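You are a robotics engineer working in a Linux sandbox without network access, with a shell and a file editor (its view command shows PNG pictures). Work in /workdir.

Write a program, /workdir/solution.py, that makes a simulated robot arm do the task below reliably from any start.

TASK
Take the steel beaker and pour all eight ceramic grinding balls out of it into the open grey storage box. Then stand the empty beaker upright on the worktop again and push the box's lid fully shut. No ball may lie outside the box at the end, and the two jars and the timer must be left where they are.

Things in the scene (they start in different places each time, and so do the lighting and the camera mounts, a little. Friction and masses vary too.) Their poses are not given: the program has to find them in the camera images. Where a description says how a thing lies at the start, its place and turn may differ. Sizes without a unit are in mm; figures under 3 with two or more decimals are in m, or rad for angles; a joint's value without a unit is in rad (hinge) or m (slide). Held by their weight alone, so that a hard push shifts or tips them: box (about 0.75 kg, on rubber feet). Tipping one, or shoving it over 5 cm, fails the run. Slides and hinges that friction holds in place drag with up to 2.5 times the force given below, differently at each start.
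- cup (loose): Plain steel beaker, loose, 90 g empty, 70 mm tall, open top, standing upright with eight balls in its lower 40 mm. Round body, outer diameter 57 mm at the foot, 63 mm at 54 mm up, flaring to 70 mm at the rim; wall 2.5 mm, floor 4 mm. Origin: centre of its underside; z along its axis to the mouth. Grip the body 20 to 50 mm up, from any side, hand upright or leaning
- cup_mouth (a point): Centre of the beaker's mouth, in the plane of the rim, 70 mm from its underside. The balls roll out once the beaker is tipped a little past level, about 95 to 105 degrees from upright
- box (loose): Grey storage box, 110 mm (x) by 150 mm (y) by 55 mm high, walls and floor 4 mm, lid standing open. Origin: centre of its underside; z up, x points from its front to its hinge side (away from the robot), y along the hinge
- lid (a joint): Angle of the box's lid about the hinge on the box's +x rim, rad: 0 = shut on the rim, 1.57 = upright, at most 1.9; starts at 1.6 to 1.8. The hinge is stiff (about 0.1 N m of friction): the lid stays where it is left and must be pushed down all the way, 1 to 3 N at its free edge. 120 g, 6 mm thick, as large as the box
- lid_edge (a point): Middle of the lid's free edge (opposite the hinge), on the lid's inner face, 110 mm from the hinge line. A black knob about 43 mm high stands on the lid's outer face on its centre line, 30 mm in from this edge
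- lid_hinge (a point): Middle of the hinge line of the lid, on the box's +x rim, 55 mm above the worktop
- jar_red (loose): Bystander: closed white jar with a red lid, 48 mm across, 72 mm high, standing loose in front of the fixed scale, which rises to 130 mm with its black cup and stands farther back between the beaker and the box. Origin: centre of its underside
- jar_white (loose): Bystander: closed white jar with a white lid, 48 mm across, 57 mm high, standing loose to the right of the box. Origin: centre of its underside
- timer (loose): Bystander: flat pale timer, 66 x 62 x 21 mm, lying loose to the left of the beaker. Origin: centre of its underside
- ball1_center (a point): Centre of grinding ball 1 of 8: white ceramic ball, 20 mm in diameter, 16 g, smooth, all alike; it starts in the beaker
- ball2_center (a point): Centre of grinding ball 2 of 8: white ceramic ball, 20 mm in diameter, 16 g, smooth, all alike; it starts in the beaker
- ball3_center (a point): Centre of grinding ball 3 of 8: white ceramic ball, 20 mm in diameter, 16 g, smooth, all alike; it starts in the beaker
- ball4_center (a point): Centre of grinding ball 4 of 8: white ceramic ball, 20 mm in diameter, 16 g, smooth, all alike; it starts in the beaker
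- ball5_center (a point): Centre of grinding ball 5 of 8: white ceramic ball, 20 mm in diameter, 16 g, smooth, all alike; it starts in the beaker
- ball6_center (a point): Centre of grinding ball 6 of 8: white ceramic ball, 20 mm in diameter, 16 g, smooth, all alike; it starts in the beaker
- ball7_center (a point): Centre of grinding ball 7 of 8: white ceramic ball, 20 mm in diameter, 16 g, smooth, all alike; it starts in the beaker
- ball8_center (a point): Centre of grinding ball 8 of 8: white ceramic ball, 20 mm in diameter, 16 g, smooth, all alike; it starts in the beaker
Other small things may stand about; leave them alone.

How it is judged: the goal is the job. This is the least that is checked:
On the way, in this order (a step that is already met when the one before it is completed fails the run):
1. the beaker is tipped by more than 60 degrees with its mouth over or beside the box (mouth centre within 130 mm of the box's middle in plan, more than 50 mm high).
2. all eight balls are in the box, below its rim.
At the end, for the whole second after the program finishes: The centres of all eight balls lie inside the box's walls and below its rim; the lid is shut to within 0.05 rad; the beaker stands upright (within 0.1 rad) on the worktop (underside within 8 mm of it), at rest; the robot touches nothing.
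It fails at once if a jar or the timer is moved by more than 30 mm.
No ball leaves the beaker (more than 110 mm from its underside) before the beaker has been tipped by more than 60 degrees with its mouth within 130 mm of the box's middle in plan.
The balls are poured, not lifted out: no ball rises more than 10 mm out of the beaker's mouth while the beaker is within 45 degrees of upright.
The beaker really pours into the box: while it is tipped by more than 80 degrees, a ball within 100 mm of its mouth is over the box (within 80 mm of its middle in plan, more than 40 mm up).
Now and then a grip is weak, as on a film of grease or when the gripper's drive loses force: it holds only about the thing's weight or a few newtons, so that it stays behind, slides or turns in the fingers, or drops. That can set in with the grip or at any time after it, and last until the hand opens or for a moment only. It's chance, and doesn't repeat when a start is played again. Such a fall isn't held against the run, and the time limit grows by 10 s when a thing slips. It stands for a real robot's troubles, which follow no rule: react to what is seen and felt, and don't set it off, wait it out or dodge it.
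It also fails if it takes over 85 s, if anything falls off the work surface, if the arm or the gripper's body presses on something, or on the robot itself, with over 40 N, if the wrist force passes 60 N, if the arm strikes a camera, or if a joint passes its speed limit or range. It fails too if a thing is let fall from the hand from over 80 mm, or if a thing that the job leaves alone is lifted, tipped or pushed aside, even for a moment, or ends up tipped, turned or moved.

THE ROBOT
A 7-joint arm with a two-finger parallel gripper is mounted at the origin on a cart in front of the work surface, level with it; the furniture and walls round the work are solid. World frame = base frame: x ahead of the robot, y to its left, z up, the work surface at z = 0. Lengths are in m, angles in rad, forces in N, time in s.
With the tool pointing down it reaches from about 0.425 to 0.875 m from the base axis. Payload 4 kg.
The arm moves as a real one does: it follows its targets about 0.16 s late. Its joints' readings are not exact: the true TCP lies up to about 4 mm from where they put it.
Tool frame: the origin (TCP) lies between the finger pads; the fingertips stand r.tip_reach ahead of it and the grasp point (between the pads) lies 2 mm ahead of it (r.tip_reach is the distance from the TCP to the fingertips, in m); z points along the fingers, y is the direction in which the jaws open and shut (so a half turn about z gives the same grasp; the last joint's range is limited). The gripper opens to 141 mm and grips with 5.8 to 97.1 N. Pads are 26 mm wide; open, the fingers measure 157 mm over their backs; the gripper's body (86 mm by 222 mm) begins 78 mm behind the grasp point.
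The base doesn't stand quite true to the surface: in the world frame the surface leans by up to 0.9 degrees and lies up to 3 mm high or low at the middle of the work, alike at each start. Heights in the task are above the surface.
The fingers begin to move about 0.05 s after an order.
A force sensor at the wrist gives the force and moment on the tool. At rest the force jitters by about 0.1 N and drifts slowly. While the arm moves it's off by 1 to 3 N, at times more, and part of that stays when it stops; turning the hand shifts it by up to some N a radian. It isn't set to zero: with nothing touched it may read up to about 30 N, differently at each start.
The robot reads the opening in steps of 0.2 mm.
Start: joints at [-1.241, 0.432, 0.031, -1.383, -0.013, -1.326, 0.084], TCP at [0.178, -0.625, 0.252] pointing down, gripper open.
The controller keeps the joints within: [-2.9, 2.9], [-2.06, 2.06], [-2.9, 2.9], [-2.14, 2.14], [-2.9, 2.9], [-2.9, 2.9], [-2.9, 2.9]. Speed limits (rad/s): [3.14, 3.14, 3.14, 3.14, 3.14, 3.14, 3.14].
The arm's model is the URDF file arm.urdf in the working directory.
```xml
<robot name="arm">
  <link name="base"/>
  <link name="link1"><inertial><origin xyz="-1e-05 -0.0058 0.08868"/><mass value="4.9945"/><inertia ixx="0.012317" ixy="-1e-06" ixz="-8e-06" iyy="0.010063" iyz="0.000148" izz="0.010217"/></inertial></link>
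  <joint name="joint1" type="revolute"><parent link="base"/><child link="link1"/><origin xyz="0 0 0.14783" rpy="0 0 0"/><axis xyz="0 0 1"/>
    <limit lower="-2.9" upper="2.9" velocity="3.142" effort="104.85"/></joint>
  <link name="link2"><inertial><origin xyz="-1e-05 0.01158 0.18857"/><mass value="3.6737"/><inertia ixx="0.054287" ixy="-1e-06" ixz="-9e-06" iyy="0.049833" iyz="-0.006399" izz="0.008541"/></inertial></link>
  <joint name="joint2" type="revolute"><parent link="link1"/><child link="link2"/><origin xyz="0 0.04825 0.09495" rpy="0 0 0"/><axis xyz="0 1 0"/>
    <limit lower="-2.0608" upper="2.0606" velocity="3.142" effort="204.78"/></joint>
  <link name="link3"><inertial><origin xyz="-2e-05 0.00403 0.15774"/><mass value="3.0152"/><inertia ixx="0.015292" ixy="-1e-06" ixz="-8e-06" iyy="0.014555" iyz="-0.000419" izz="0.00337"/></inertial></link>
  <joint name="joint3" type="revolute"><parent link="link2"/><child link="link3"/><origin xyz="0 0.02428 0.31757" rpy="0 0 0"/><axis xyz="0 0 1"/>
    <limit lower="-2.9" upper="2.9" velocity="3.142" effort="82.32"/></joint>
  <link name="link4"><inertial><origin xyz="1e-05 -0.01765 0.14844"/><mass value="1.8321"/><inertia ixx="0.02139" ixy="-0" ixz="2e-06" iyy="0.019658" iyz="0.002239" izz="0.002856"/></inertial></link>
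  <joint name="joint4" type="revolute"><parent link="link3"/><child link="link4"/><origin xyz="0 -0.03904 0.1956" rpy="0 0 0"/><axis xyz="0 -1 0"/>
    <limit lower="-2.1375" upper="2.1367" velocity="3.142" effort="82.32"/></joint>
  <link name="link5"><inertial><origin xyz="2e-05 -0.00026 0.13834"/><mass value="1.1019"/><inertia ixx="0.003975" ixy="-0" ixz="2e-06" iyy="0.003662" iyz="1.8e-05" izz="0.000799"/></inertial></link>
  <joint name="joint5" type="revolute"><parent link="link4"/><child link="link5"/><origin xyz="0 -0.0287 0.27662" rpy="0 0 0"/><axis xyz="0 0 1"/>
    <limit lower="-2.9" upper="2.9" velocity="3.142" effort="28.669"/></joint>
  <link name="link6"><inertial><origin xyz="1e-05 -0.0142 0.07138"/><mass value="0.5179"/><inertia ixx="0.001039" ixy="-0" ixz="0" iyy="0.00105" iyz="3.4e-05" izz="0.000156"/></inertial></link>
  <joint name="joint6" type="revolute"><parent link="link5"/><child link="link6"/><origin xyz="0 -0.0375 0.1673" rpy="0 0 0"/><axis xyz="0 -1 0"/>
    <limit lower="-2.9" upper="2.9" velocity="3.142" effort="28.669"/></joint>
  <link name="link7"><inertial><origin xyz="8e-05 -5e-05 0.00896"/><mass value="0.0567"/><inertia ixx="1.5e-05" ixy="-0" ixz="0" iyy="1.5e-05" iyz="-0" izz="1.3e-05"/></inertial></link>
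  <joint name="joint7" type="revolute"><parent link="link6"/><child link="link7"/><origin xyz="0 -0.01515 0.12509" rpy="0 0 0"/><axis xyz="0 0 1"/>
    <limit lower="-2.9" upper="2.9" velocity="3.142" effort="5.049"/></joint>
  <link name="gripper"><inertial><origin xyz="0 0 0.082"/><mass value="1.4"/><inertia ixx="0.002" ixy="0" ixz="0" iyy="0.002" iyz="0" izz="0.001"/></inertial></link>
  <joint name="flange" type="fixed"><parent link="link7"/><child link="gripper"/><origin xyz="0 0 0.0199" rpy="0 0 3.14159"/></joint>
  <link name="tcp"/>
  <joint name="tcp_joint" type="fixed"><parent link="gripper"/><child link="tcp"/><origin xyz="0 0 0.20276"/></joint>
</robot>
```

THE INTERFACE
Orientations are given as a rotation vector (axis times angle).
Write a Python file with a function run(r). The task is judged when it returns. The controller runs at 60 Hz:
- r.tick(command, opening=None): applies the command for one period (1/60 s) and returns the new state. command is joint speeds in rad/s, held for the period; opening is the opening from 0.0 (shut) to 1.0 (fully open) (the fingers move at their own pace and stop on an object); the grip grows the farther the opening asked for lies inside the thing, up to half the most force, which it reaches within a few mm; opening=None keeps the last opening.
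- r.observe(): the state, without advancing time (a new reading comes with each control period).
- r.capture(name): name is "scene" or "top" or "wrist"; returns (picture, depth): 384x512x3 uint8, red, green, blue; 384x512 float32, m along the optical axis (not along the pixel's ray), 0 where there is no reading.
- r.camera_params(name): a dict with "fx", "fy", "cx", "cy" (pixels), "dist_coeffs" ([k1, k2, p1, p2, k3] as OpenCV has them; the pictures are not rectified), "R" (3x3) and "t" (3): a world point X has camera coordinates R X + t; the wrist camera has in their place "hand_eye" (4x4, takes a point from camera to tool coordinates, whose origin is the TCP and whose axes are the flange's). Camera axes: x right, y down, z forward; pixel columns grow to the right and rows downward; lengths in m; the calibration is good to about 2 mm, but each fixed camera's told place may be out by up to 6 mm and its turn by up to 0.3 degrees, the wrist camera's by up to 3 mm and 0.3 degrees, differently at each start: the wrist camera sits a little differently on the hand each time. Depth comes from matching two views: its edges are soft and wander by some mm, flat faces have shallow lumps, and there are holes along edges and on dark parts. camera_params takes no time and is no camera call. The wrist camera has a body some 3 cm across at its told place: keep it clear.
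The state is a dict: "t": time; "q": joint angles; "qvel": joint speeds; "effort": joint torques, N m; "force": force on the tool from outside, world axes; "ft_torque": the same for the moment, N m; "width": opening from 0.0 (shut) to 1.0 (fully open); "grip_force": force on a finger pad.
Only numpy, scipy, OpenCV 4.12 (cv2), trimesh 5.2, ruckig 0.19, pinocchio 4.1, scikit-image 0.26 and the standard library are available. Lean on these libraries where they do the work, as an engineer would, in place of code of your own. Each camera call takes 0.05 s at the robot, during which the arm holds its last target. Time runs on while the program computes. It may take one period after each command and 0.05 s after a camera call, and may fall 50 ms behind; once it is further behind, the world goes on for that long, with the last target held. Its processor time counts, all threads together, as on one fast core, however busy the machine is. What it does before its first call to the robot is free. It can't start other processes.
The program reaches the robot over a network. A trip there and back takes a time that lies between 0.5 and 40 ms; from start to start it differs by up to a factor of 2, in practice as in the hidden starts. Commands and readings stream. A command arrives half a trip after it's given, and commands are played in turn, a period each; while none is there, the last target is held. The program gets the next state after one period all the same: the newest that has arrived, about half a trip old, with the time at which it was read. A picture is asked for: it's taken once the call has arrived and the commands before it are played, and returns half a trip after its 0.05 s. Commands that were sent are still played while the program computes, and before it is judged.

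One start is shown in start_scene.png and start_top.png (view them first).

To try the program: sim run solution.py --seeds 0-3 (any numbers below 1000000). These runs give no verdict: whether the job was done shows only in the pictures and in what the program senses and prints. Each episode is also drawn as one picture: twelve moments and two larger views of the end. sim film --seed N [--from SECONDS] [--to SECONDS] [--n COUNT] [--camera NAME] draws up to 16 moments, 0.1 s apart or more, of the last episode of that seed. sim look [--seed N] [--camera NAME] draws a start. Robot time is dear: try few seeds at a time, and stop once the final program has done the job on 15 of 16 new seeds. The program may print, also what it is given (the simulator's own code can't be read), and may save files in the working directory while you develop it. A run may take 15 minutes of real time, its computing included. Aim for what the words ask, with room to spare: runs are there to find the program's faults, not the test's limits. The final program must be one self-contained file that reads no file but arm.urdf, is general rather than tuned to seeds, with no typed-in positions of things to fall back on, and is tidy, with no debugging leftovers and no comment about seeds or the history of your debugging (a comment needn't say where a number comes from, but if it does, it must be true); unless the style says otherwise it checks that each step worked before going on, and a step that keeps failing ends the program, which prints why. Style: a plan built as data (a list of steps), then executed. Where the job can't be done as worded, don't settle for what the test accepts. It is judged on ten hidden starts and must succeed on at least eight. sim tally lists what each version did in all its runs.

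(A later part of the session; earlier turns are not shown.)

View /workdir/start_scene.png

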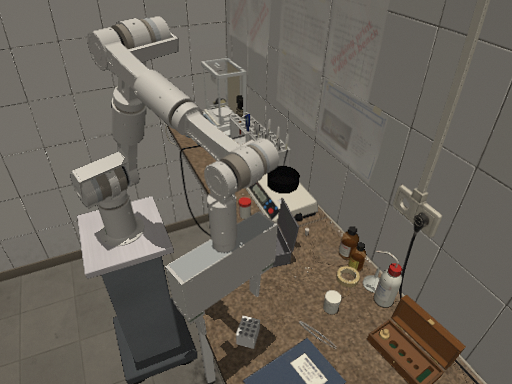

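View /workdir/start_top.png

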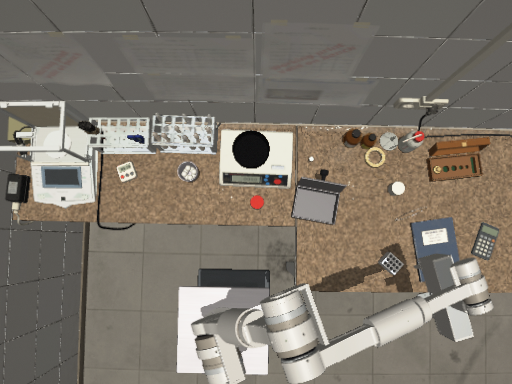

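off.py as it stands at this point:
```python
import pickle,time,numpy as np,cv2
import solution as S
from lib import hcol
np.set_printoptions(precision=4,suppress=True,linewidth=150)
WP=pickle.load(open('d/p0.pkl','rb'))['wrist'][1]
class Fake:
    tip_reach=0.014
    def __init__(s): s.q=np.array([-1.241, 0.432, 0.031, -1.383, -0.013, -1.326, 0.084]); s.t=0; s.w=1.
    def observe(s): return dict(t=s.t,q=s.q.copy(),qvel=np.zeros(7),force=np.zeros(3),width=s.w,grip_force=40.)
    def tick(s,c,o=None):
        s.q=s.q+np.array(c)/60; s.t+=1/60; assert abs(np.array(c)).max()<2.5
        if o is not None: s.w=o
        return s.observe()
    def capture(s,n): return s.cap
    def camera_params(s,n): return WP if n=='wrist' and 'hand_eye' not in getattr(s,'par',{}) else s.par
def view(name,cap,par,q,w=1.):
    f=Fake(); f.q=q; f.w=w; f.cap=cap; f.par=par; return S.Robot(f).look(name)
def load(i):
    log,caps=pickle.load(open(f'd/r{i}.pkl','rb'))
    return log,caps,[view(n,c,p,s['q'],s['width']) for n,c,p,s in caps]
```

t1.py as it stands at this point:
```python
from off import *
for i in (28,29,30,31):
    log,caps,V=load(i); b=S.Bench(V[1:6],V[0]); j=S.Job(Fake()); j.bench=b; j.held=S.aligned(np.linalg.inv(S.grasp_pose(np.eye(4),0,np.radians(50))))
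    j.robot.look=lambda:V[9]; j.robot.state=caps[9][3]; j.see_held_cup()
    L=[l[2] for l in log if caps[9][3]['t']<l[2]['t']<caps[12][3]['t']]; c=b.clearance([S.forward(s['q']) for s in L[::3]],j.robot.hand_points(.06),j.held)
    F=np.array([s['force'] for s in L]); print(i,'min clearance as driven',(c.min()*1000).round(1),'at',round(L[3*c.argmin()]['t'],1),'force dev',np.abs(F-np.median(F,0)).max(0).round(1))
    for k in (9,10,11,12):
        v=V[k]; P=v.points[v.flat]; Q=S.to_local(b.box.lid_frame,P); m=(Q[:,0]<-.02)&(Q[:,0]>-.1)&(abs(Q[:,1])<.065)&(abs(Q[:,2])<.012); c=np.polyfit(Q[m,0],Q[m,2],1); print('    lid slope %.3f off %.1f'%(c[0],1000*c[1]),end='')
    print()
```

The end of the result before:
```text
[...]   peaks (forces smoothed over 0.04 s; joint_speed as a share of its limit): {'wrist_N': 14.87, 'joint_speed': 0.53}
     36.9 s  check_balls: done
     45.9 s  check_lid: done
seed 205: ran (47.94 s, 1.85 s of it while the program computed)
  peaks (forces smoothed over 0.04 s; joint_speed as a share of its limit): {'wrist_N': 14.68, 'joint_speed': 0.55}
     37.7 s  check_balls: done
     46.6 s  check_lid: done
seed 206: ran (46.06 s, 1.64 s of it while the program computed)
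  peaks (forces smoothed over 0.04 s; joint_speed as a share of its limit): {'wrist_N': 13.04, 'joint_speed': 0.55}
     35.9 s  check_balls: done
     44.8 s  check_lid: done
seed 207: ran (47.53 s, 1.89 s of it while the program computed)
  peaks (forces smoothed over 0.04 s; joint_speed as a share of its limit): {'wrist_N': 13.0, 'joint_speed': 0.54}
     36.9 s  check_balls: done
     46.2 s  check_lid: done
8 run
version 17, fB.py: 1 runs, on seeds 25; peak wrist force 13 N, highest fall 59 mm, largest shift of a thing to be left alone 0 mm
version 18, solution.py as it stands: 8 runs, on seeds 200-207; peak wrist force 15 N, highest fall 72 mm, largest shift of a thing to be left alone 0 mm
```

```bash
cd /workdir; export OPENBLAS_NUM_THREADS=1; (cat solution.py harness.py; echo "PLAN[:]=PLAN[:1]") > dev.py; sim run dev.py --seeds 200 | grep -E 'fit_box|log'; cat > t1.py <<'E'
from off import *
log,caps,V=load(33); j=S.Job(Fake()); j.bench=b=S.Bench(V[1:6],V[0]); rad=np.radians
held=S.aligned(np.linalg.inv(S.grasp_pose(np.eye(4),0,rad(50)))); hand=j.robot.hand_points(.061); q=caps[-1][3]['q']; print(b.cup[:3,3])
for h in (.043,.066):
  for tilt,rate,rise in S.POUR_PROFILE:
    rolls=rad(np.interp(tilt,[45,85],[4,34])+np.arange(-20,13,4)); T=[S.pour_pose(b.box,held,(-.007,-.022,h+rise),rad(2),rad(tilt),r) for r in rolls]
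    P=S.to_parent(T[5],hand); Q=[S.inverse(t,q) for t in T]
    print(tilt,(b.clearance(T,hand,held)*1000).round(),''.join('-' if x is None else '+' for x in Q),P[b.clutter_distance(P).argmin()],b.clutter_distance(P).min().round(3))
    q=next((x for x in Q if x is not None),q)
  q=caps[-1][3]['q']
H=np.where(b.field<1e-6,np.arange(len(b.field))[:,None,None]*.008,0).max(0)
cv2.imwrite('d/a.png',np.vstack([cv2.resize(hcol(H,0,.3)[::-1,::-1],None,fx=3,fy=3,interpolation=0),cv2.resize(caps[0][1][0][100:290,90:510,::-1],None,fx=3,fy=3)]))
E
python t1.py
```

View /workdir/d/a.png

```text
           fit_box [0.4257, -0.3769, -0.2992, 1.7234, -0.0027]
    log 33
[ 0.56   0.268 -0.004]
30 [-0.  3.  6.  6.  9. 13. 17. 22. 25.] ++++++++- [ 0.4702 -0.3476  0.1054] 0.14
45 [ 0.  3.  7. 10. 13. 17. 22. 24. 24.] +++++++++ [ 0.4625 -0.345   0.0872] 0.134
60 [-6. -1.  3.  8. 14. 17. 17. 16. 15.] +++++++++ [ 0.2776 -0.3086  0.2684] 0.126
70 [-12.  -8.  -3.   2.   7.  10.  11.  11.  10.] +++++++++ [ 0.4615 -0.3417  0.0798] 0.129
78 [-16. -11.  -6.  -1.   5.   8.   7.   8.   7.] +++++++++ [ 0.4591 -0.3446  0.0787] 0.132
85 [-13.  -8.  -2.   4.  10.   9.   8.   8.   6.] +++++++++ [ 0.3144 -0.4983  0.1353] 0.116
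92 [-12.  -8.  -4.   1.   8.  10.  11.   9.   7.] +++++++++ [ 0.2997 -0.5171  0.1299] 0.096
100 [-11.  -7.  -3.   1.   8.  14.  13.  13.  11.] +++++++++ [ 0.2844 -0.5376  0.1212] 0.075
109 [-0.  5. 11. 16. 22. 22. 21. 18. 16.] +++++++++ [ 0.2811 -0.5469  0.1027] 0.054
118 [15. 20. 25. 27. 28. 25. 22. 19. 16.] +++++++++ [ 0.2794 -0.5519  0.083 ] 0.035
30 [22. 24. 27. 29. 30. 30. 30. 29. 29.] ++++++++- [ 0.4693 -0.3527  0.1143] 0.149
45 [22. 26. 29. 29. 29. 29. 28. 28. 28.] +++++++++ [ 0.4711 -0.3476  0.1107] 0.142
60 [17. 21. 26. 26. 26. 26. 26. 26. 26.] +++++++++ [ 0.2776 -0.3086  0.2914] 0.126
70 [ 5. 10. 16. 22. 23. 23. 23. 23. 22.] +++++++++ [ 0.2468 -0.3416  0.2537] 0.132
78 [ 3.  7. 13. 17. 18. 19. 19. 19. 19.] +++++++++ [ 0.2519 -0.3467  0.1793] 0.139
85 [ 5. 10. 16. 20. 21. 22. 22. 22. 22.] +++++++++ [ 0.2474 -0.4349  0.1201] 0.132
92 [ 1.  6. 12. 19. 23. 24. 24. 25. 25.] +++++++++ [ 0.3109 -0.5083  0.1419] 0.114
100 [-1.  4. 10. 17. 24. 28. 29. 30. 29.] +++++++++ [ 0.296  -0.5275  0.1349] 0.094
109 [11. 16. 21. 27. 29. 30. 31. 33. 31.] +++++++++ [ 0.2811 -0.5469  0.1257] 0.075
118 [23. 28. 30. 31. 32. 32. 33. 35. 33.] +++++++++ [ 0.2794 -0.5519  0.106 ] 0.055
```

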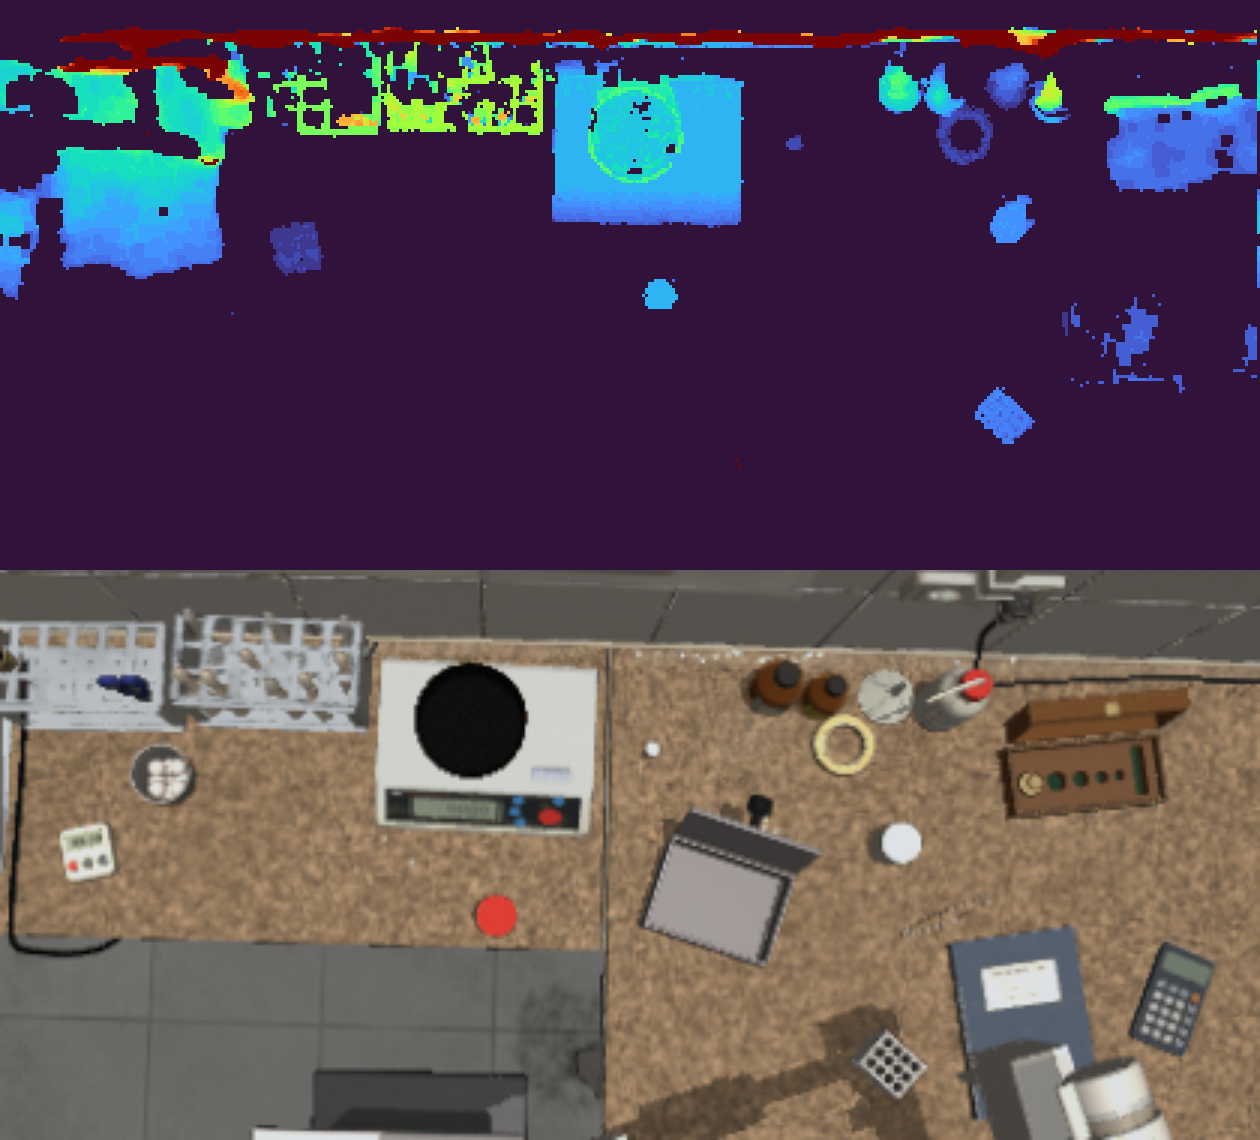

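```bash
cd /workdir && cat solution.py
```

```bash
cd /workdir && cat off.py t2.py; cat t3.py; cat harness.py; cat ed.py
```

```text
"""Pour the grinding balls from the beaker into the box, stand the beaker down, shut the lid.

The wrist camera surveys the bench and gives the poses of the box and the beaker and a height
map against which every motion is checked. The job itself is the list PLAN at the end.
Lengths are in m, angles in rad, poses are 4x4 matrices.
"""
import itertools
from collections import Counter, namedtuple

import cv2
import numpy as np
import pinocchio as pin
from scipy import ndimage, optimize

cv2.setNumThreads(1)
rad = np.radians

# Robot
RATE = 60
JOINT_RANGE = np.array([2.85, 2.0, 2.85, 2.125, 2.85, 2.3, 2.85])
JOINT_SPARE = 0.015                     # kept in hand for aiming again
JOINT_SPEED = 1.6
SHOULDER = np.array([0.0, 0.0, 0.243])
WRIST_BACK = 0.348                      # from the TCP back to the wrist joint
WRIST_REACH = (0.475, 0.93)             # from the shoulder to the wrist joint
STROKE = 0.141
PAD_HALF_WIDTH = 0.013
GRASP_AHEAD = 0.002

# Things
CUP_HEIGHT, CUP_RIM, CUP_FOOT, CUP_WALL = 0.070, 0.035, 0.0285, 0.0025
CUP_PROFILE = np.array([[CUP_FOOT, 0.0], [0.0315, 0.054], [CUP_RIM, CUP_HEIGHT]])
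CUP_MIDDLE = np.array([0.0, 0.0, CUP_HEIGHT / 2])
BOX_HALF, BOX_HEIGHT, BOX_WALL = np.array([0.055, 0.075]), 0.055, 0.004
LID_LENGTH, LID_THICKNESS = 0.110, 0.006
BALL_RADIUS, BALL_COUNT = 0.010, 8

# Height map of the space in front of the robot
CELL = 0.004
MAP_ORIGIN = np.array([0.04, -0.92])
MAP_SHAPE = (190, 420)
MAP_TOP = 0.48

# Way of working
SURVEY_BEARINGS = rad([-50, -36, -14, 12, 35])   # camera stations that cover the bench
SURVEY_RADII = (0.60, 0.54, 0.48, 0.48, 0.55)
SURVEY_HEIGHT = 0.29
GRIP_HEIGHT = 0.033
GRIP_OPENING = 0.090
GRIP_CLOSED = 0.055                     # a few mm inside the beaker, for a full grip
FIRM_GRIP = 20.0                        # N on a pad
POUR_LEANS = rad([50, 45, 55, 40])
STEEP_LEANS = rad([35, 28, 12, 0])
LYING_LEANS = rad([50, 60, 40, 68, -50, -60])
STANDOFF = 0.080
# The pour: the beaker's tilt and its turn rate on the way there (degrees), and how far the lip
# is above its lowest. The lip dips into the box while the balls roll, to keep their fall short.
POUR_PROFILE = [(30, 45, 0.080), (45, 45, 0.060), (60, 45, 0.036), (70, 30, 0.015),
                (78, 20, 0.002), (85, 14, 0.0), (92, 14, 0.0), (100, 14, 0.004),
                (109, 20, 0.014), (118, 25, 0.024)]
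LIP_HEIGHTS = (0.043, 0.049, 0.056, 0.066)
PUSH_OPENING = 0.080
MARGIN = 0.007                          # least clearance of any planned motion
ROOMY = 0.018                           # clearance beyond which more is no better
FORCE_LIMIT = 25.0                      # N at the wrist that count as a collision


class StepFailed(Exception):
    """A step did not do what it should; the message says why."""


# ---------------------------------------------------------------- geometry

def pose(position=(0, 0, 0), yaw=0.0, pitch=0.0, spin=0.0):
    """Pose turned about z, then about the new y, then about the new z."""
    T = np.eye(4)
    T[:3, :3] = pin.rpy.rpyToMatrix(0.0, pitch, yaw) @ pin.rpy.rpyToMatrix(0.0, 0.0, spin)
    T[:3, 3] = position
    return T


def hand_pose(position, yaw, lean=0.0):
    """Tool pointing down, camera towards `yaw`; `lean` swings the wrist away from that side."""
    return pose(position, yaw, -lean) @ np.diag([1.0, -1.0, -1.0, 1.0])


def shifted(T, offset):
    T = T.copy()
    T[:3, 3] += offset
    return T


def raised(T, height):
    return shifted(T, [0, 0, height])


def backed_off(T, distance=STANDOFF):
    return shifted(T, -distance * T[:3, 2])


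def to_parent(T, points):
    return points @ T[:3, :3].T + T[:3, 3]


def to_local(T, points):
    return (points - T[:3, 3]) @ T[:3, :3]


def angle_between(a, b):
    return float(np.arccos(np.clip(a @ b, -1, 1)))


def tilt_of(T):
    return angle_between(T[:3, 2], np.array([0.0, 0.0, 1.0]))


def turn_between(A, B):
    return pin.log3(B[:3, :3] @ A[:3, :3].T)


def line(A, B):
    """Closely spaced poses from A (left out) to B."""
    turn, shift = turn_between(A, B), B[:3, 3] - A[:3, 3]
    count = int(max(np.linalg.norm(shift) / 0.012, np.linalg.norm(turn) / 0.06)) + 1
    for s in np.arange(1, count + 1) / count:
        T = shifted(A, s * shift)
        T[:3, :3] = pin.exp3(s * turn) @ A[:3, :3]
        yield T


def block_distance(points, low, high):
    """Signed distance to the axis-aligned block between two corners."""
    d = np.maximum(np.asarray(low) - points, points - np.asarray(high))
    return np.linalg.norm(np.maximum(d, 0), axis=-1) + np.minimum(d.max(axis=-1), 0)


def block_surface(low, high, spacing):
    """Points spread over the faces of a block."""
    axes = [np.linspace(a, b, int(np.ceil((b - a) / spacing)) + 1) for a, b in zip(low, high)]
    points = np.array(list(itertools.product(*axes)))
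    return points[block_distance(points, low, high) > -1e-9]


def thinned(points, count):
    return points[::len(points) // count + 1]


# ---------------------------------------------------------------- the robot

MODEL = pin.buildModelFromUrdf("arm.urdf")
DATA = MODEL.createData()
TCP = MODEL.getFrameId("tcp")
MOVING_JOINTS = [0, 1, 3, 4, 5, 6]      # the third joint rests, which keeps the elbow up

# Shapes for collision checks; each sphere of the arm is (joint, centre in its frame, radius).
ARM_SPHERES = [(4, (0, -0.03, 0.14), 0.06), (5, (0, 0, 0), 0.05), (5, (0, 0, 0.08), 0.05),
               (6, (0, 0.05, 0), 0.05), (6, (0, 0, 0), 0.05), (6, (0, -0.015, 0.06), 0.04),
               (7, (0, 0, 0), 0.04)]
HAND_BODY = block_surface((-0.043, -0.111, -0.205), (0.043, 0.111, -0.076), 0.03)
HAND_HOUSING = (-0.029, -0.111, -0.205), (0.029, 0.111, -0.076)   # the part that passes the lid
CAMERA_BODY = block_surface([-0.018] * 3, [0.018] * 3, 0.02)
LID_SURFACE = block_surface((-LID_LENGTH, -BOX_HALF[1], 0), (0, BOX_HALF[1], 0), 0.015)
CUP_SURFACE = np.array([(r * np.cos(a), r * np.sin(a), z)
                        for z in np.linspace(0, CUP_HEIGHT, 5)
                        for r in [np.interp(z, CUP_PROFILE[:, 1], CUP_PROFILE[:, 0])]
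                        for a in rad(np.arange(0, 360, 22.5))])


def forward(q):
    pin.forwardKinematics(MODEL, DATA, q)
    return pin.updateFramePlacement(MODEL, DATA, TCP).homogeneous


def inverse(T, q, spare=0.0):
    """Joint angles near q, and `spare` inside their range, that put the tool at T; or None."""
    q = q.copy()
    for _ in range(40):
        now = forward(q)
        error = np.concatenate([T[:3, 3] - now[:3, 3], turn_between(now, T)])
        if np.abs(error).max() < 1e-4:
            return q if np.all(np.abs(q) <= JOINT_RANGE - spare) else None
        J = pin.computeFrameJacobian(MODEL, DATA, q, TCP, pin.LOCAL_WORLD_ALIGNED)
        J = J[:, MOVING_JOINTS]
        step = np.linalg.solve(J.T @ J + 1e-5 * np.eye(6), J.T @ error)
        q[MOVING_JOINTS] += step * min(1.0, 0.3 / np.abs(step).max())
    return None


def within_reach(T, spare=0.0):
    """Quick, rough test of whether the elbow lets the wrist get there."""
    distance = np.linalg.norm(backed_off(T, WRIST_BACK)[:3, 3] - SHOULDER)
    return WRIST_REACH[0] + spare < distance < WRIST_REACH[1] - spare


Leg = namedtuple("Leg", "goal speed turn_rate", defaults=(0.4, 1.4))
Path = namedtuple("Path", "joints times")


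def trace(q, legs):
    """Joint path from q along straight legs, or None if the arm cannot follow them."""
    joints, times, last = [q], [0.0], forward(q)
    for leg in legs:
        for T in line(last, leg.goal):
            q = inverse(T, joints[-1])
            if q is None or np.abs(q - joints[-1]).max() > 0.35:
                return None
            times.append(times[-1] + max(np.abs(q - joints[-1]).max() / JOINT_SPEED,
                                         np.linalg.norm(T[:3, 3] - last[:3, 3]) / leg.speed,
                                         np.linalg.norm(turn_between(last, T)) / leg.turn_rate,
                                         1e-6))
            joints.append(q)
            last = T
    return Path(np.array(joints), np.array(times))


def smooth_targets(path, blend):
    """One joint target per control period, with starts, stops and corners blended."""
    window = np.hanning(int(blend * RATE) + 2)[1:-1]
    clock = np.arange(-len(window), path.times[-1] * RATE + len(window) + 1) / RATE
    return np.column_stack([
        np.convolve(np.interp(clock, path.times, angles), window / window.sum(), "valid")
        for angles in path.joints.T])


View = namedtuple("View", "points flat eye tool")   # flat: the point lies on no depth edge


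class Robot:
    """Motion, gripper and cameras."""

    def __init__(self, r):
        self.r = r
        self.tip_reach = r.tip_reach
        self.state = r.observe()
        self.q = self.state["q"].copy()
        self.camera_body = CAMERA_BODY + r.camera_params("wrist")["hand_eye"][:3, 3]
        self.rays = {}

    @property
    def tool(self):
        return forward(self.q)

    @property
    def width(self):
        return self.state["width"] * STROKE

    def tick(self, q, width=None):
        self.state = self.r.tick((q - self.q) * RATE, None if width is None else width / STROKE)
        self.q = q

    def wait(self, seconds):
        for _ in range(int(seconds * RATE)):
            self.tick(self.q)

    def settle(self):
        self.wait(0.2)
        for _ in range(RATE):
            if np.abs(self.state["qvel"]).max() < 0.006:
                break
            self.tick(self.q)
        self.q = self.state["q"].copy()

    def steady_force(self):
        readings = []
        for _ in range(6):
            self.tick(self.q)
            readings.append(self.state["force"])
        return np.mean(readings, axis=0)

    def follow(self, path, alarm=None, blend=0.45):
        """Follow a path. If alarm(state) turns true, brake along it and return the rest of it."""
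        targets = smooth_targets(path, blend)
        start_force = self.state["force"]
        index, pace, struck, alarmed = 0.0, 1.0, False, False
        while index < len(targets) - 1 and pace > 0:
            index = min(index + pace, len(targets) - 1)
            i = min(int(index), len(targets) - 2)
            self.tick(targets[i] + (index - i) * (targets[i + 1] - targets[i]))
            struck = struck or np.linalg.norm(self.state["force"] - start_force) > FORCE_LIMIT
            alarmed = alarmed or bool(alarm and alarm(self.state))
            if struck or alarmed:
                pace -= 0.25 if struck else 0.08
        if struck:
            self.retrace(targets[:i + 1], 0.5)
            raise StepFailed("the hand ran into something")
        self.settle()
        rest = np.vstack([self.q, targets[i + 2:]])
        return Path(rest, np.arange(len(rest)) / RATE) if len(rest) > 1 else None

    def retrace(self, targets, seconds):
        """Go back, at half speed, over the last part of the targets played."""
        back = np.vstack([self.q, targets[::-1][:int(seconds * RATE)]])
        for q in smooth_targets(Path(back, 2 * np.arange(len(back)) / RATE), 0.1):
            self.tick(q)
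        self.settle()

    def press_down(self, depth, speed, force):
        """Creep down until something pushes back with `force`; return whether it did."""
        path = trace(self.q, [Leg(raised(self.tool, -depth), speed)])
        if path is None:
            return False
        free = self.steady_force()[2]
        targets, pressed = smooth_targets(path, 0.1), 0
        for q in itertools.chain(targets, [targets[-1]] * 12):
            self.tick(q)
            pressed = pressed + 1 if self.state["force"][2] - free > force else 0
            if pressed == 3:
                return True
        return False

    def set_opening(self, width, wait=True):
        """Order a finger opening and wait for the fingers to stop."""
        self.tick(self.q, width)
        recent = []
        while wait and len(recent) < 2 * RATE:
            self.tick(self.q)
            recent.append(self.width)
            if len(recent) > 15 and np.ptp(recent[-12:]) < 0.0003:
                break

    def hand_points(self, opening):
        """Points on the hand's surface, in the tool frame."""
        finger = block_surface((-PAD_HALF_WIDTH, opening / 2, -0.076),
                               (PAD_HALF_WIDTH, opening / 2 + 0.009, self.tip_reach), 0.016)
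        return np.vstack([HAND_BODY, self.camera_body, finger, finger * [1, -1, 1]])

    def look(self, camera="wrist"):
        """World points that a camera sees; the wrist camera's view omits the hand itself."""
        _, depth = self.r.capture(camera)
        self.tick(self.q)
        params = self.r.camera_params(camera)
        if camera not in self.rays:
            K = np.array([[params["fx"], 0, params["cx"]], [0, params["fy"], params["cy"]],
                          [0, 0, 1]])
            pixels = np.indices(depth.shape, dtype=float)[::-1].reshape(2, -1).T
            xy = cv2.undistortPoints(pixels[:, None].copy(), K, np.array(params["dist_coeffs"]))
            self.rays[camera] = np.dstack([xy.reshape(*depth.shape, 2), np.ones(depth.shape)])
        points, keep = self.rays[camera] * depth[..., None], depth > 0
        tool = forward(self.state["q"])
        if camera == "wrist":
            x, y, z = np.moveaxis(to_parent(params["hand_eye"], points), -1, 0)
            finger = ((np.abs(x) < PAD_HALF_WIDTH + 0.005) & (np.abs(y) > self.width / 2 - 0.005)
                      & (z < self.tip_reach + 0.005))
            hand = (keep & (finger | (z < -0.062))).astype(np.uint8)
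            keep &= cv2.dilate(hand, np.ones((11, 11), np.uint8)) == 0
            frame = tool @ params["hand_eye"]
        else:
            frame = np.eye(4)
            frame[:3, :3], frame[:3, 3] = params["R"].T, -params["R"].T @ params["t"]
        step = cv2.morphologyEx(depth, cv2.MORPH_GRADIENT, np.ones((3, 3), np.uint8))
        return View(to_parent(frame, points[keep]), (step < 0.03 * depth)[keep], frame[:3, 3], tool)


# ---------------------------------------------------------------- perception

def cell_centres():
    return MAP_ORIGIN + CELL * np.moveaxis(np.indices(MAP_SHAPE), 0, -1)


def height_map(points):
    """Highest point in each cell of the map; -inf where there is none."""
    cells = np.rint((points[:, :2] - MAP_ORIGIN) / CELL).astype(int)
    inside = np.all((cells >= 0) & (cells < MAP_SHAPE), axis=1)
    heights = np.full(MAP_SHAPE, -np.inf)
    np.maximum.at(heights.ravel(), np.ravel_multi_index(cells[inside].T, MAP_SHAPE),
                  points[inside, 2])
    return heights


def fit_plane(points):
    """Coefficients (a, b, c) of the plane z = a x + b y + c through the points near z = 0."""
    points = thinned(points, 20000)
    basis, plane = np.column_stack([points[:, :2], np.ones(len(points))]), np.zeros(3)
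    for band in (0.015, 0.008, 0.004, 0.003):
        near = np.abs(points[:, 2] - basis @ plane) < band
        plane = np.linalg.lstsq(basis[near], points[near, 2], rcond=None)[0]
    return plane
< truncated lines 378-896 >
...          return False
        self.held = aligned(np.linalg.inv(view.tool) @ cup)
        self.grip_state = self.robot.state
        if tilt_of(cup) > rad(80):
            inside = to_local(cup, points)
            self.emptied = np.sum((np.hypot(inside[:, 0], inside[:, 1]) < CUP_FOOT - 0.006)
                                  & (inside[:, 2] > 0.012) & (inside[:, 2] < 0.06)) < 80
        return True

    def slipping(self, state):
        """Whether the fingers feel the grip give; as the beaker tapers, sliding moves them."""
        return (abs(state["width"] - self.grip_state["width"]) * STROKE > 0.0007
                or state["grip_force"] < FIRM_GRIP)

    def require_held_cup(self):
        if not self.see_held_cup():
            raise StepFailed("the beaker has left the hand")

    def carry_along(self, path, blend=0.35):
        """Follow a path with the beaker; look at it at the end and whenever it seems to slip."""
        while path:
            path = self.robot.follow(path, self.slipping, blend)
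            self.require_held_cup()
            slide = np.linalg.norm(to_parent(self.held - self.gripped, CUP_MIDDLE))
            turn = angle_between(self.held[:3, 2], self.gripped[:3, 2])
            if slide > 0.006 or turn > rad(7):
                raise StepFailed(f"the beaker slipped by {1000 * slide:.0f} mm "
                                 f"and {np.degrees(turn):.0f} degrees")
            if self.robot.state["grip_force"] < FIRM_GRIP:
                raise StepFailed("the grip has gone weak")

    def grasps(self, cup, leans, margin=MARGIN):
        """Reachable, clear tool poses for gripping the beaker, best first."""
        spins = rad(np.arange(-160, 20, 3) if tilt_of(cup) < 0.1 else np.arange(0, 360, 6))
        options = [(grasp_pose(cup, spin, lean), rank) for rank, lean in enumerate(leans)
                   for spin in spins]
        options = [(T, rank) for T, rank in options
                   if within_reach(T) and within_reach(backed_off(T))]
        if not options:
            return
        hand = self.robot.hand_points(GRIP_OPENING)
        moves = (lambda T: T, backed_off, lambda T: raised(T, 0.06))
        room = np.min([self.bench.clearance([move(T) for T, _ in options], hand, ignore=["cup"])
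                       for move in moves], axis=0)
        cost = [0.002 * rank - min(free, ROOMY) + 0.003 * abs(np.arctan2(T[0, 0], -T[1, 0]))
                for (T, rank), free in zip(options, room)]
        for i in np.argsort(cost):
            T = options[i][0]
            if room[i] >= margin + 0.001 and all(
                    inverse(move(T), self.robot.q, JOINT_SPARE) is not None for move in moves):
                yield T

    def grip(self, leans):
        """Approach with the first workable grasp, aim again from close by, grip and lift."""
        robot, bench = self.robot, self.bench
        grasps = itertools.islice(self.grasps(bench.cup, leans), 8)
        standoff = self.go(map(backed_off, grasps), GRIP_OPENING)
        self.cup_in_doubt = True
        expected = bench.cup
        if (not self.accept_cup(robot.look(), [expected])
                or angle_between(bench.cup[:3, 2], expected[:3, 2]) > 0.2):
            raise StepFailed("the beaker is not where it was seen")
        grasp = bench.cup @ np.linalg.inv(expected) @ backed_off(standoff, -STANDOFF)
        self.move([Leg(backed_off(grasp), 0.12), Leg(grasp, 0.12)])
        robot.set_opening(GRIP_CLOSED)
        self.held = aligned(np.linalg.inv(robot.tool) @ bench.cup)
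        if robot.state["grip_force"] < FIRM_GRIP or not self.see_held_cup():
            self.release()
            raise StepFailed("the fingers have no firm hold of the beaker")
        self.gripped = self.held
        self.carry_along(self.traced([Leg(raised(robot.tool, 0.02), 0.08)]))

    def release(self):
        """Open the fingers and draw the hand back."""
        self.robot.set_opening(GRIP_OPENING)
        self.held, self.pour_cups = None, []
        tool = self.robot.tool
        for goal in (backed_off(tool), raised(backed_off(tool, 0.05), 0.04), raised(tool, 0.08)):
            path = self.checked([Leg(goal, 0.2)], GRIP_OPENING, ["cup"])
            if path:
                self.robot.follow(path, blend=0.35)
                return
        raise StepFailed("the hand cannot draw back from the beaker")

    def upright_tool(self, place, yaw, height):
        """Tool pose that holds the beaker upright at a height over a place."""
        return raised(self.bench.standing_at(place, yaw), height) @ np.linalg.inv(self.held)

    def held_cup(self):
        return self.robot.tool @ self.held

    def placings(self):
        """Clear tool poses that stand the held beaker down, the nearest place first.

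        A beaker that is not yet empty must stand with room for a leaning grip.
        """
        bench, cup = self.bench, self.held_cup()
        yaw = np.arctan2(-cup[0, 1], cup[1, 1])
        hand = self.robot.hand_points(GRIP_OPENING)
        turns = range(-60, 61, 15) if tilt_of(cup) < rad(60) else range(-120, 121, 20)
        turns = rad(sorted(turns, key=abs))
        for place in bench.free_places(cup[:3, 3]):
            tools = [self.upright_tool(place, yaw + turn, 0) for turn in turns]
            tools = [T for T in tools if within_reach(T, 0.01) and within_reach(backed_off(T))]
            if not tools:
                continue
            room = np.minimum(bench.clearance(tools, hand, self.held),
                              bench.clearance(list(map(backed_off, tools)), hand, ignore=["cup"]))
            tool = next((T for T, free in zip(tools, room) if free >= ROOMY
                         and inverse(T, self.robot.q, JOINT_SPARE) is not None), None)
            if tool is not None and (self.emptied or self.pourable_at(place, 0.013)):
                yield tool

    def stand_cup(self):
        """Lower the held beaker by feel from a little above the worktop, and let go."""
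        robot, cup = self.robot, self.held_cup()
        place, yaw = to_parent(cup, CUP_MIDDLE), np.arctan2(-cup[0, 1], cup[1, 1])
        if tilt_of(cup) > rad(5):
            self.move([Leg(self.upright_tool(place, yaw, 0.025), 0.1, 1.0)], blend=0.25)
            self.require_held_cup()
        free = robot.steady_force()[2]
        lower = self.traced([Leg(self.upright_tool(place, yaw, 0.010), 0.04, 0.5)])
        if not robot.follow(lower, lambda state: state["force"][2] - free > 4, 0.2):
            robot.press_down(0.022, 0.012, 2.0)
        self.bench.cup = self.bench.standing_at(place)
        self.release()
        if not self.accept_cup(robot.look(), [self.bench.cup]) or not self.cup_upright():
            raise StepFailed("the beaker does not stand upright")
        self.cup_in_doubt = False

    def cup_upright(self):
        return tilt_of(self.bench.cup) < 1e-6

    def pourable_at(self, place, margin=MARGIN):
        grasps = self.grasps(self.bench.standing_at(place), POUR_LEANS, margin)
        return next(grasps, None) is not None

    # -------- steps

    def survey(self):
        """Sweep the wrist camera along the bench, from the end that the arm is at."""
        robot, stations = self.robot, list(zip(SURVEY_BEARINGS, SURVEY_RADII))
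        overview, views = robot.look("top"), []
        if robot.tool[1, 3] > 0:
            stations.reverse()
        for bearing, radius in stations:
            place = (radius * np.cos(bearing), radius * np.sin(bearing), SURVEY_HEIGHT)
            self.move([Leg(hand_pose(place, -np.pi / 2), 0.5)], blend=0.4)
            views.append(robot.look())
        self.bench = Bench(views, overview)

    def regain_cup(self):
        """After a mishap: get the hand empty and learn how the beaker rests."""
        bench = self.bench
        if self.held is not None and self.see_held_cup():
            barely_lifted = np.linalg.norm(self.held_cup()[:3, 3] - bench.cup[:3, 3]) < 0.035
            if barely_lifted and self.cup_upright() and not self.pour_cups:
                self.stand_cup()
            else:
                self.put_down()
            return
        if self.held is not None:
            self.emptied = self.emptied or tilt_of(self.held_cup()) > rad(95)
            bench.cup = bench.standing_at(self.held_cup()[:3, 3])
            self.release()
        if not self.accept_cup(self.robot.look(), [bench.cup]):
            self.find_cup()
        self.cup_in_doubt = False

    def cup_misplaced(self):
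        place = self.bench.cup[:3, 3]
        return not (self.cup_upright() and (self.emptied or self.pourable_at(place)))

    def replace_cup(self):
        """Stand the beaker in a free place, if it lies or stands too tight for a leaning grip."""
        self.grip(STEEP_LEANS if self.cup_upright() else LYING_LEANS)
        self.put_down()

    def pick(self):
        self.grip(POUR_LEANS)

    def carry(self):
        """Choose a way of pouring and bring the beaker to its start."""
        robot, bench = self.robot, self.bench
        for legs in pour_plans(bench, self.held, robot.hand_points(robot.width), robot.q):
            start = inverse(legs[0].goal, robot.q)
            path = (start is not None and self.checked(legs, robot.width, q=start)
                    and self.route(legs[0].goal, robot.width, 0.25, 0.8))
            if path:
                self.pour_legs = legs
                self.carry_along(path, 0.6)
                return
        raise StepFailed("no clear way of pouring was found")

    def pour(self):
        """Tip the beaker, with a look at the grip just before the balls start to roll."""
        self.pour_cups = [leg.goal @ self.held for leg in self.pour_legs]
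        safe = sum(tilt_of(cup) < rad(65) for cup in self.pour_cups)
        self.carry_along(self.traced(self.pour_legs[:safe]))
        self.carry_along(self.traced(self.pour_legs[safe:]))
        if not self.emptied:
            self.robot.wait(0.6)
            self.require_held_cup()
        if not self.emptied:
            raise StepFailed("balls are left in the beaker")

    def tip_back(self):
        """Undo the pour, from how the beaker now sits in the hand; low and slow if not empty."""
        tilt, to_tool = tilt_of(self.held_cup()), np.linalg.inv(self.held)
        tools = [cup @ to_tool for cup in self.pour_cups[::-1] if tilt_of(cup) < tilt - 0.03]
        lifts, rate = ((0.025, 0.05, 0.0), 1.2) if self.emptied else ((0.0, 0.025, 0.05), 0.6)
        for lift in lifts if tools else ():
            legs = [Leg(raised(T, lift), 0.15, rate) for T in [self.robot.tool, *tools]]
            path = self.checked(legs, self.robot.width, margin=0.003)
            if path:
                self.robot.follow(path)
                self.require_held_cup()
                break
        self.pour_cups = []

    def put_down(self):
        """Stand the held beaker on the nearest free place."""
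        self.tip_back()
        routes = (self.route(raised(tool, 0.035), self.robot.width, 0.25, 1.0)
                  for tool in itertools.islice(self.placings(), 0, 60, 3))
        path = next(filter(None, routes), None)
        if path is None:
            raise StepFailed("there is no free place for the beaker")
        self.robot.follow(path)
        self.require_held_cup()
        self.stand_cup()

    def check_balls(self):
        """Count the balls in the box from above, from other sides too if some seem missing."""
        counts = []
        for turn in range(3):
            view = self.look_down_on(self.bench.box, turn=turn)
            self.bench.box = fit_box([view], self.bench.box)
            counts.append(count_balls(view.points, self.bench.box))
            if counts[-1] >= BALL_COUNT:
                return
        self.emptied = False
        raise StepFailed(f"only {max(counts)} balls are seen in the box")

    def shut_lid(self):
        """Push the lid over with a fingertip on each side of the knob, and press it home."""
        robot, bench = self.robot, self.bench
        for leans in rad([(0, 0), (0, -12), (12, 0), (12, -12), (-12, -24), (20, 0)]):
            poses = lid_push_poses(bench.box, robot.tip_reach, *leans)
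            legs = [Leg(T, 0.07) for T in poses[1:]]
            start = inverse(poses[0], robot.q)
            path = (start is not None and self.checked(legs, PUSH_OPENING, ["lid"], start)
                    and self.route(poses[0], PUSH_OPENING))
            if path:
                break
        else:
            raise StepFailed("no clear way of pushing the lid was found")
        robot.follow(path)
        free = robot.steady_force()
        try:
            if robot.follow(self.traced(legs), lambda s: np.linalg.norm(s["force"] - free) > 12):
                raise StepFailed("the lid resists")
            if not robot.press_down(0.024, 0.010, 6.0):
                raise StepFailed("the lid was not felt to meet the rim")
        finally:
            self.move([Leg(raised(robot.tool, 0.06), 0.15)], blend=0.25)

    def check_lid(self):
        view = self.look_down_on(self.bench.box)
        slope = lid_slope(view.points, self.bench.box)
        if slope is None or slope > 0.03:
            self.bench.box = fit_box([view], self.bench.box)
            raise StepFailed("the lid is still open")
        self.bench.box = self.bench.box._replace(lid=0.0)


# ---------------------------------------------------------------- the plan

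def always(job):
    return True


def balls_in_cup(job):
    return not job.emptied


# A step runs if `needed`; when it fails, the plan goes on from `fall_back`, until it has
# failed `tries` times.
Step = namedtuple("Step", "action needed fall_back tries")

PLAN = [
    Step(Job.survey, always, Job.survey, 2),
    Step(Job.regain_cup, lambda job: job.cup_in_doubt, Job.regain_cup, 3),
    Step(Job.replace_cup, Job.cup_misplaced, Job.regain_cup, 3),
    Step(Job.pick, balls_in_cup, Job.regain_cup, 4),
    Step(Job.carry, balls_in_cup, Job.regain_cup, 3),
    Step(Job.pour, balls_in_cup, Job.regain_cup, 3),
    Step(Job.put_down, lambda job: job.held is not None, Job.regain_cup, 3),
    Step(Job.check_balls, always, Job.regain_cup, 2),
    Step(Job.shut_lid, always, Job.check_lid, 3),
    Step(Job.check_lid, always, Job.shut_lid, 3),
]


def run(r):
    job, failures, index = Job(r), Counter(), 0
    actions = [step.action for step in PLAN]
    while index < len(PLAN):
        step = PLAN[index]
        name = step.action.__name__
        index += 1
        if not step.needed(job):
            continue
        try:
            step.action(job)
            print(f"{job.robot.state['t']:5.1f} s  {name}: done")
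        except StepFailed as reason:
            print(f"{job.robot.state['t']:5.1f} s  {name}: {reason}")
            failures[name] += 1
            if failures[name] >= step.tries:
                print(f"Giving up: {name} failed {step.tries} times, last because {reason}.")
                return
            index = actions.index(step.fall_back)
```

```text
import pickle,time,numpy as np,cv2
import solution as S
from lib import hcol
np.set_printoptions(precision=4,suppress=True,linewidth=150)
WP=pickle.load(open('d/p0.pkl','rb'))['wrist'][1]
class Fake:
    tip_reach=0.014
    def __init__(s): s.q=np.array([-1.241, 0.432, 0.031, -1.383, -0.013, -1.326, 0.084]); s.t=0; s.w=1.
    def observe(s): return dict(t=s.t,q=s.q.copy(),qvel=np.zeros(7),force=np.zeros(3),width=s.w,grip_force=40.)
    def tick(s,c,o=None):
        s.q=s.q+np.array(c)/60; s.t+=1/60; assert abs(np.array(c)).max()<2.5
        if o is not None: s.w=o
        return s.observe()
    def capture(s,n): return s.cap
    def camera_params(s,n): return WP if n=='wrist' and 'hand_eye' not in getattr(s,'par',{}) else s.par
def view(name,cap,par,q,w=1.):
    f=Fake(); f.q=q; f.w=w; f.cap=cap; f.par=par; return S.Robot(f).look(name)
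def load(i):
    log,caps=pickle.load(open(f'd/r{i}.pkl','rb'))
    return log,caps,[view(n,c,p,s['q'],s['width']) for n,c,p,s in caps]
from off import *
import sys,copy,io,contextlib
o=pickle.load(open('d/w1.pkl','rb')); q=Fake().q; V=[]
for cap,p,T in o['w'][:6]:
    q=S.inverse(T,q); V.append(view('wrist',cap,p,q))
top=view('top',*o['top'],Fake().q); B=S.Bench(V,top)
# blank the old box hole so that other box places can be tried
cells=S.cell_centres(); near_ok=(cells[...,0]>.17)&(cells[...,0]<.58)&(cells[...,1]<-.255)&(cells[...,1]>-.56)
pts=np.vstack([v.points[v.flat][::3] for v in V]); k=(pts[:,0]>.17)&(pts[:,0]<.58)&(pts[:,1]<-.255)&(pts[:,1]>-.57)|(np.hypot(*(pts[:,:2]-B.cup[:2,3]).T)<.06)|(np.hypot(*(pts[:,:2]-[.46,.36]).T)<.07)
g=np.mgrid[.17:.58:.002,-.57:-.255:.002].reshape(2,-1).T; g=np.vstack([g,np.mgrid[.38:.6:.002,.04:.42:.002].reshape(2,-1).T])
pts=np.vstack([pts[~k],np.c_[g,B.level(g)]])
kk=(top.points[:,0]<.58)&(top.points[:,1]<-.25); top=top._replace(points=top.points[~kk],flat=top.flat[~kk])
J=S.Job; S.GRIP_CLOSED=.061
def survey(self):
    for b,r in zip(S.SURVEY_BEARINGS,S.SURVEY_RADII): self.move([S.Leg(S.hand_pose((r*np.cos(b),r*np.sin(b),S.SURVEY_HEIGHT),-np.pi/2),.5)],blend=.4)
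    self.bench=BB
def held(self):
    self.grip_state=self.robot.state; self.emptied=self.emptied or S.tilt_of(self.held_cup())>1.9; return True
J.see_held_cup=held; J.accept_cup=lambda *a,**k:True; S.lid_slope=lambda *a:0; S.Robot.press_down=lambda *a:True; S.Robot.look=lambda s,c=0:V[0]
S.count_balls=lambda *a:8; J.slipping=lambda s,x:False
def fb(p,b):
    return b
S.fit_box=fb
S.PLAN[0]=S.PLAN[0]._replace(action=survey)
_m=J.pour
def pour(s):
    c=[S.to_local(s.bench.box.frame,S.to_parent(l.goal@s.held,np.array([0,0,.07]))) for l in s.pour_legs]; info[:]=[len(c),(c[-4]*1000-[0,0,35]).round(),round(1000*s.bench.clearance([l.goal for l in s.pour_legs],s.robot.hand_points(s.robot.width),s.held).min())]; _m(s)
S.PLAN[5]=S.PLAN[5]._replace(action=pour); info=[]
rng=np.random.default_rng(int(sys.argv[1]))
for n in range(int(sys.argv[2])):
    while 1:
        bx=rng.uniform(.29,.55); by=rng.uniform(-.49,-.3)
        if np.hypot(bx,by)>.495 and not(bx>.42 and by>-.34): break
    cup=rng.uniform([.41,.07],[.545,.35]); BB=copy.copy(B); BB.box=S.Box(bx,by,np.radians(rng.uniform(-30,12)),rng.uniform(1.6,1.8),0.); BB.cup=B.standing_at(cup); BB.map_obstacles(pts,top); fb.n=0
    b0=np.array(BB.box); f=Fake(); buf=io.StringIO(); t=time.process_time()
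    with contextlib.redirect_stdout(buf):
        try: S.run(f)
        except S.StepFailed as e: print('EXC',e)
    L=buf.getvalue().splitlines(); bad=[l for l in L if 'done' not in l]
    print(cup.round(2),b0[:4].round(2),'->',BB.cup[:2,3].round(2),'cpu %.1f'%(time.process_time()-t),L[-1].split()[0],bad[:1],info)
from off import *
import sys,copy,io,contextlib
o=pickle.load(open('d/w1.pkl','rb')); q=Fake().q; V=[]
for cap,p,T in o['w'][:6]:
    q=S.inverse(T,q); V.append(view('wrist',cap,p,q))
top=view('top',*o['top'],Fake().q); B=S.Bench(V,top)
# blank the old box hole so that other box places can be tried
cells=S.cell_centres(); near_ok=(cells[...,0]>.17)&(cells[...,0]<.58)&(cells[...,1]<-.255)&(cells[...,1]>-.56)
pts=np.vstack([v.points[v.flat][::3] for v in V]); k=(pts[:,0]>.17)&(pts[:,0]<.58)&(pts[:,1]<-.255)&(pts[:,1]>-.57)|(np.hypot(*(pts[:,:2]-B.cup[:2,3]).T)<.06)|(np.hypot(*(pts[:,:2]-[.46,.36]).T)<.07)
g=np.mgrid[.17:.58:.002,-.57:-.255:.002].reshape(2,-1).T; g=np.vstack([g,np.mgrid[.38:.6:.002,.04:.42:.002].reshape(2,-1).T])
pts=np.vstack([pts[~k],np.c_[g,B.level(g)]])
kk=(top.points[:,0]<.58)&(top.points[:,1]<-.25); top=top._replace(points=top.points[~kk],flat=top.flat[~kk])
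J=S.Job; S.GRIP_CLOSED=.061
def survey(self):
    for b,r in zip(S.SURVEY_BEARINGS,S.SURVEY_RADII): self.move([S.Leg(S.hand_pose((r*np.cos(b),r*np.sin(b),S.SURVEY_HEIGHT),-np.pi/2),.5)],blend=.4)
    self.bench=BB
def held(self):
    self.grip_state=self.robot.state; self.emptied=self.emptied or S.tilt_of(self.held_cup())>1.9; return True
J.see_held_cup=held; J.accept_cup=lambda *a,**k:True; S.lid_slope=lambda *a:0; S.Robot.press_down=lambda *a:True; S.Robot.look=lambda s,c=0:V[0]
S.count_balls=lambda *a:8; J.slipping=lambda s,x:False
def fb(p,b):
    return b
S.fit_box=fb
S.PLAN[0]=S.PLAN[0]._replace(action=survey)
_m=J.pour
def pour(s):
    c=[S.to_local(s.bench.box.frame,S.to_parent(l.goal@s.held,np.array([0,0,.07]))) for l in s.pour_legs]; info[:]=[len(c),(c[-4]*1000-[0,0,35]).round(),round(1000*s.bench.clearance([l.goal for l in s.pour_legs],s.robot.hand_points(s.robot.width),s.held).min())]; _m(s)
S.PLAN[5]=S.PLAN[5]._replace(action=pour); info=[]
S.JOINT_RANGE=np.full(7,9.)
for cup,bx in [((.42,.17),(.38,-.41,.17,1.7)),((.49,.09),(.38,-.38,-.02,1.7)),((.44,.31),(.38,-.33,-.15,1.75))]:
    j=J(Fake()); j.bench=BB=copy.copy(B); BB.box=S.Box(*bx,0.); BB.cup=B.standing_at(np.array(cup)); BB.map_obstacles(pts,top); survey(j); j.pick(); r=j.robot; print(bx,r.q)
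    legs=next(S.pour_plans(BB,j.held,r.hand_points(r.width))); q=r.q
    for l in legs[:4]: q=S.inverse(l.goal,q); print(q,np.linalg.norm(S.backed_off(l.goal,.348)[:3,3]-S.SHOULDER))

# ---- development harness
import pickle, os, traceback, time
_run=run
class _Rec:
    def __init__(s,r): s.r=r; s.tip_reach=r.tip_reach; s.log=[]; s.caps=[]; s.op=None
    def observe(s): s.last=s.r.observe(); return s.last
    def tick(s,c,o=None):
        if o is not None: s.op=o
        s.last=s.r.tick(c,o); s.log.append((np.array(c),s.op,s.last)); return s.last
    def camera_params(s,n): return s.r.camera_params(n)
    def capture(s,n):
        c=s.r.capture(n); s.caps.append((n,c,s.r.camera_params(n),s.last)); return c
def _wrap(name,fmt):
    f=globals()[name]
    def g(*a,**k):
        o=f(*a,**k); print('      ',name,fmt(o,a,k)); return o
    globals()[name]=g
_wrap('fit_box',lambda o,a,k:np.round(o,4).tolist())
_wrap('count_balls',lambda o,a,k:o)
_s=Job.see_held_cup
def _shc(self):
    o=_s(self); print('       held',o,round(self.robot.state['t'],1),(to_parent(self.held,np.array([0,0,.036]))*1000).round(1),round(np.degrees(np.arctan2(self.held[0,2],-self.held[2,2])),1),round(self.robot.width*1000,1),round(self.robot.state['grip_force'],1),self.emptied); return o
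Job.see_held_cup=_shc
def run(r):
    R=_Rec(r)
    try: _run(R)
    except Exception: print(traceback.format_exc()[-600:])
    i=0
    while os.path.exists(f'd/r{i}.pkl'): i+=1
    pickle.dump((R.log,R.caps),open(f'd/r{i}.pkl','wb')); print('log',i)
s=open('solution.py').read()
def rep(a,b):
    global s
    assert s.count(a)==1,(s.count(a),a); s=s.replace(a,b)
def between(a,b,new):
    global s
    i=s.index(a); j=s.index(b,i) if b else len(s); s=s[:i]+new+s[j:]
def save(): open('solution.py','w').write(s)
```

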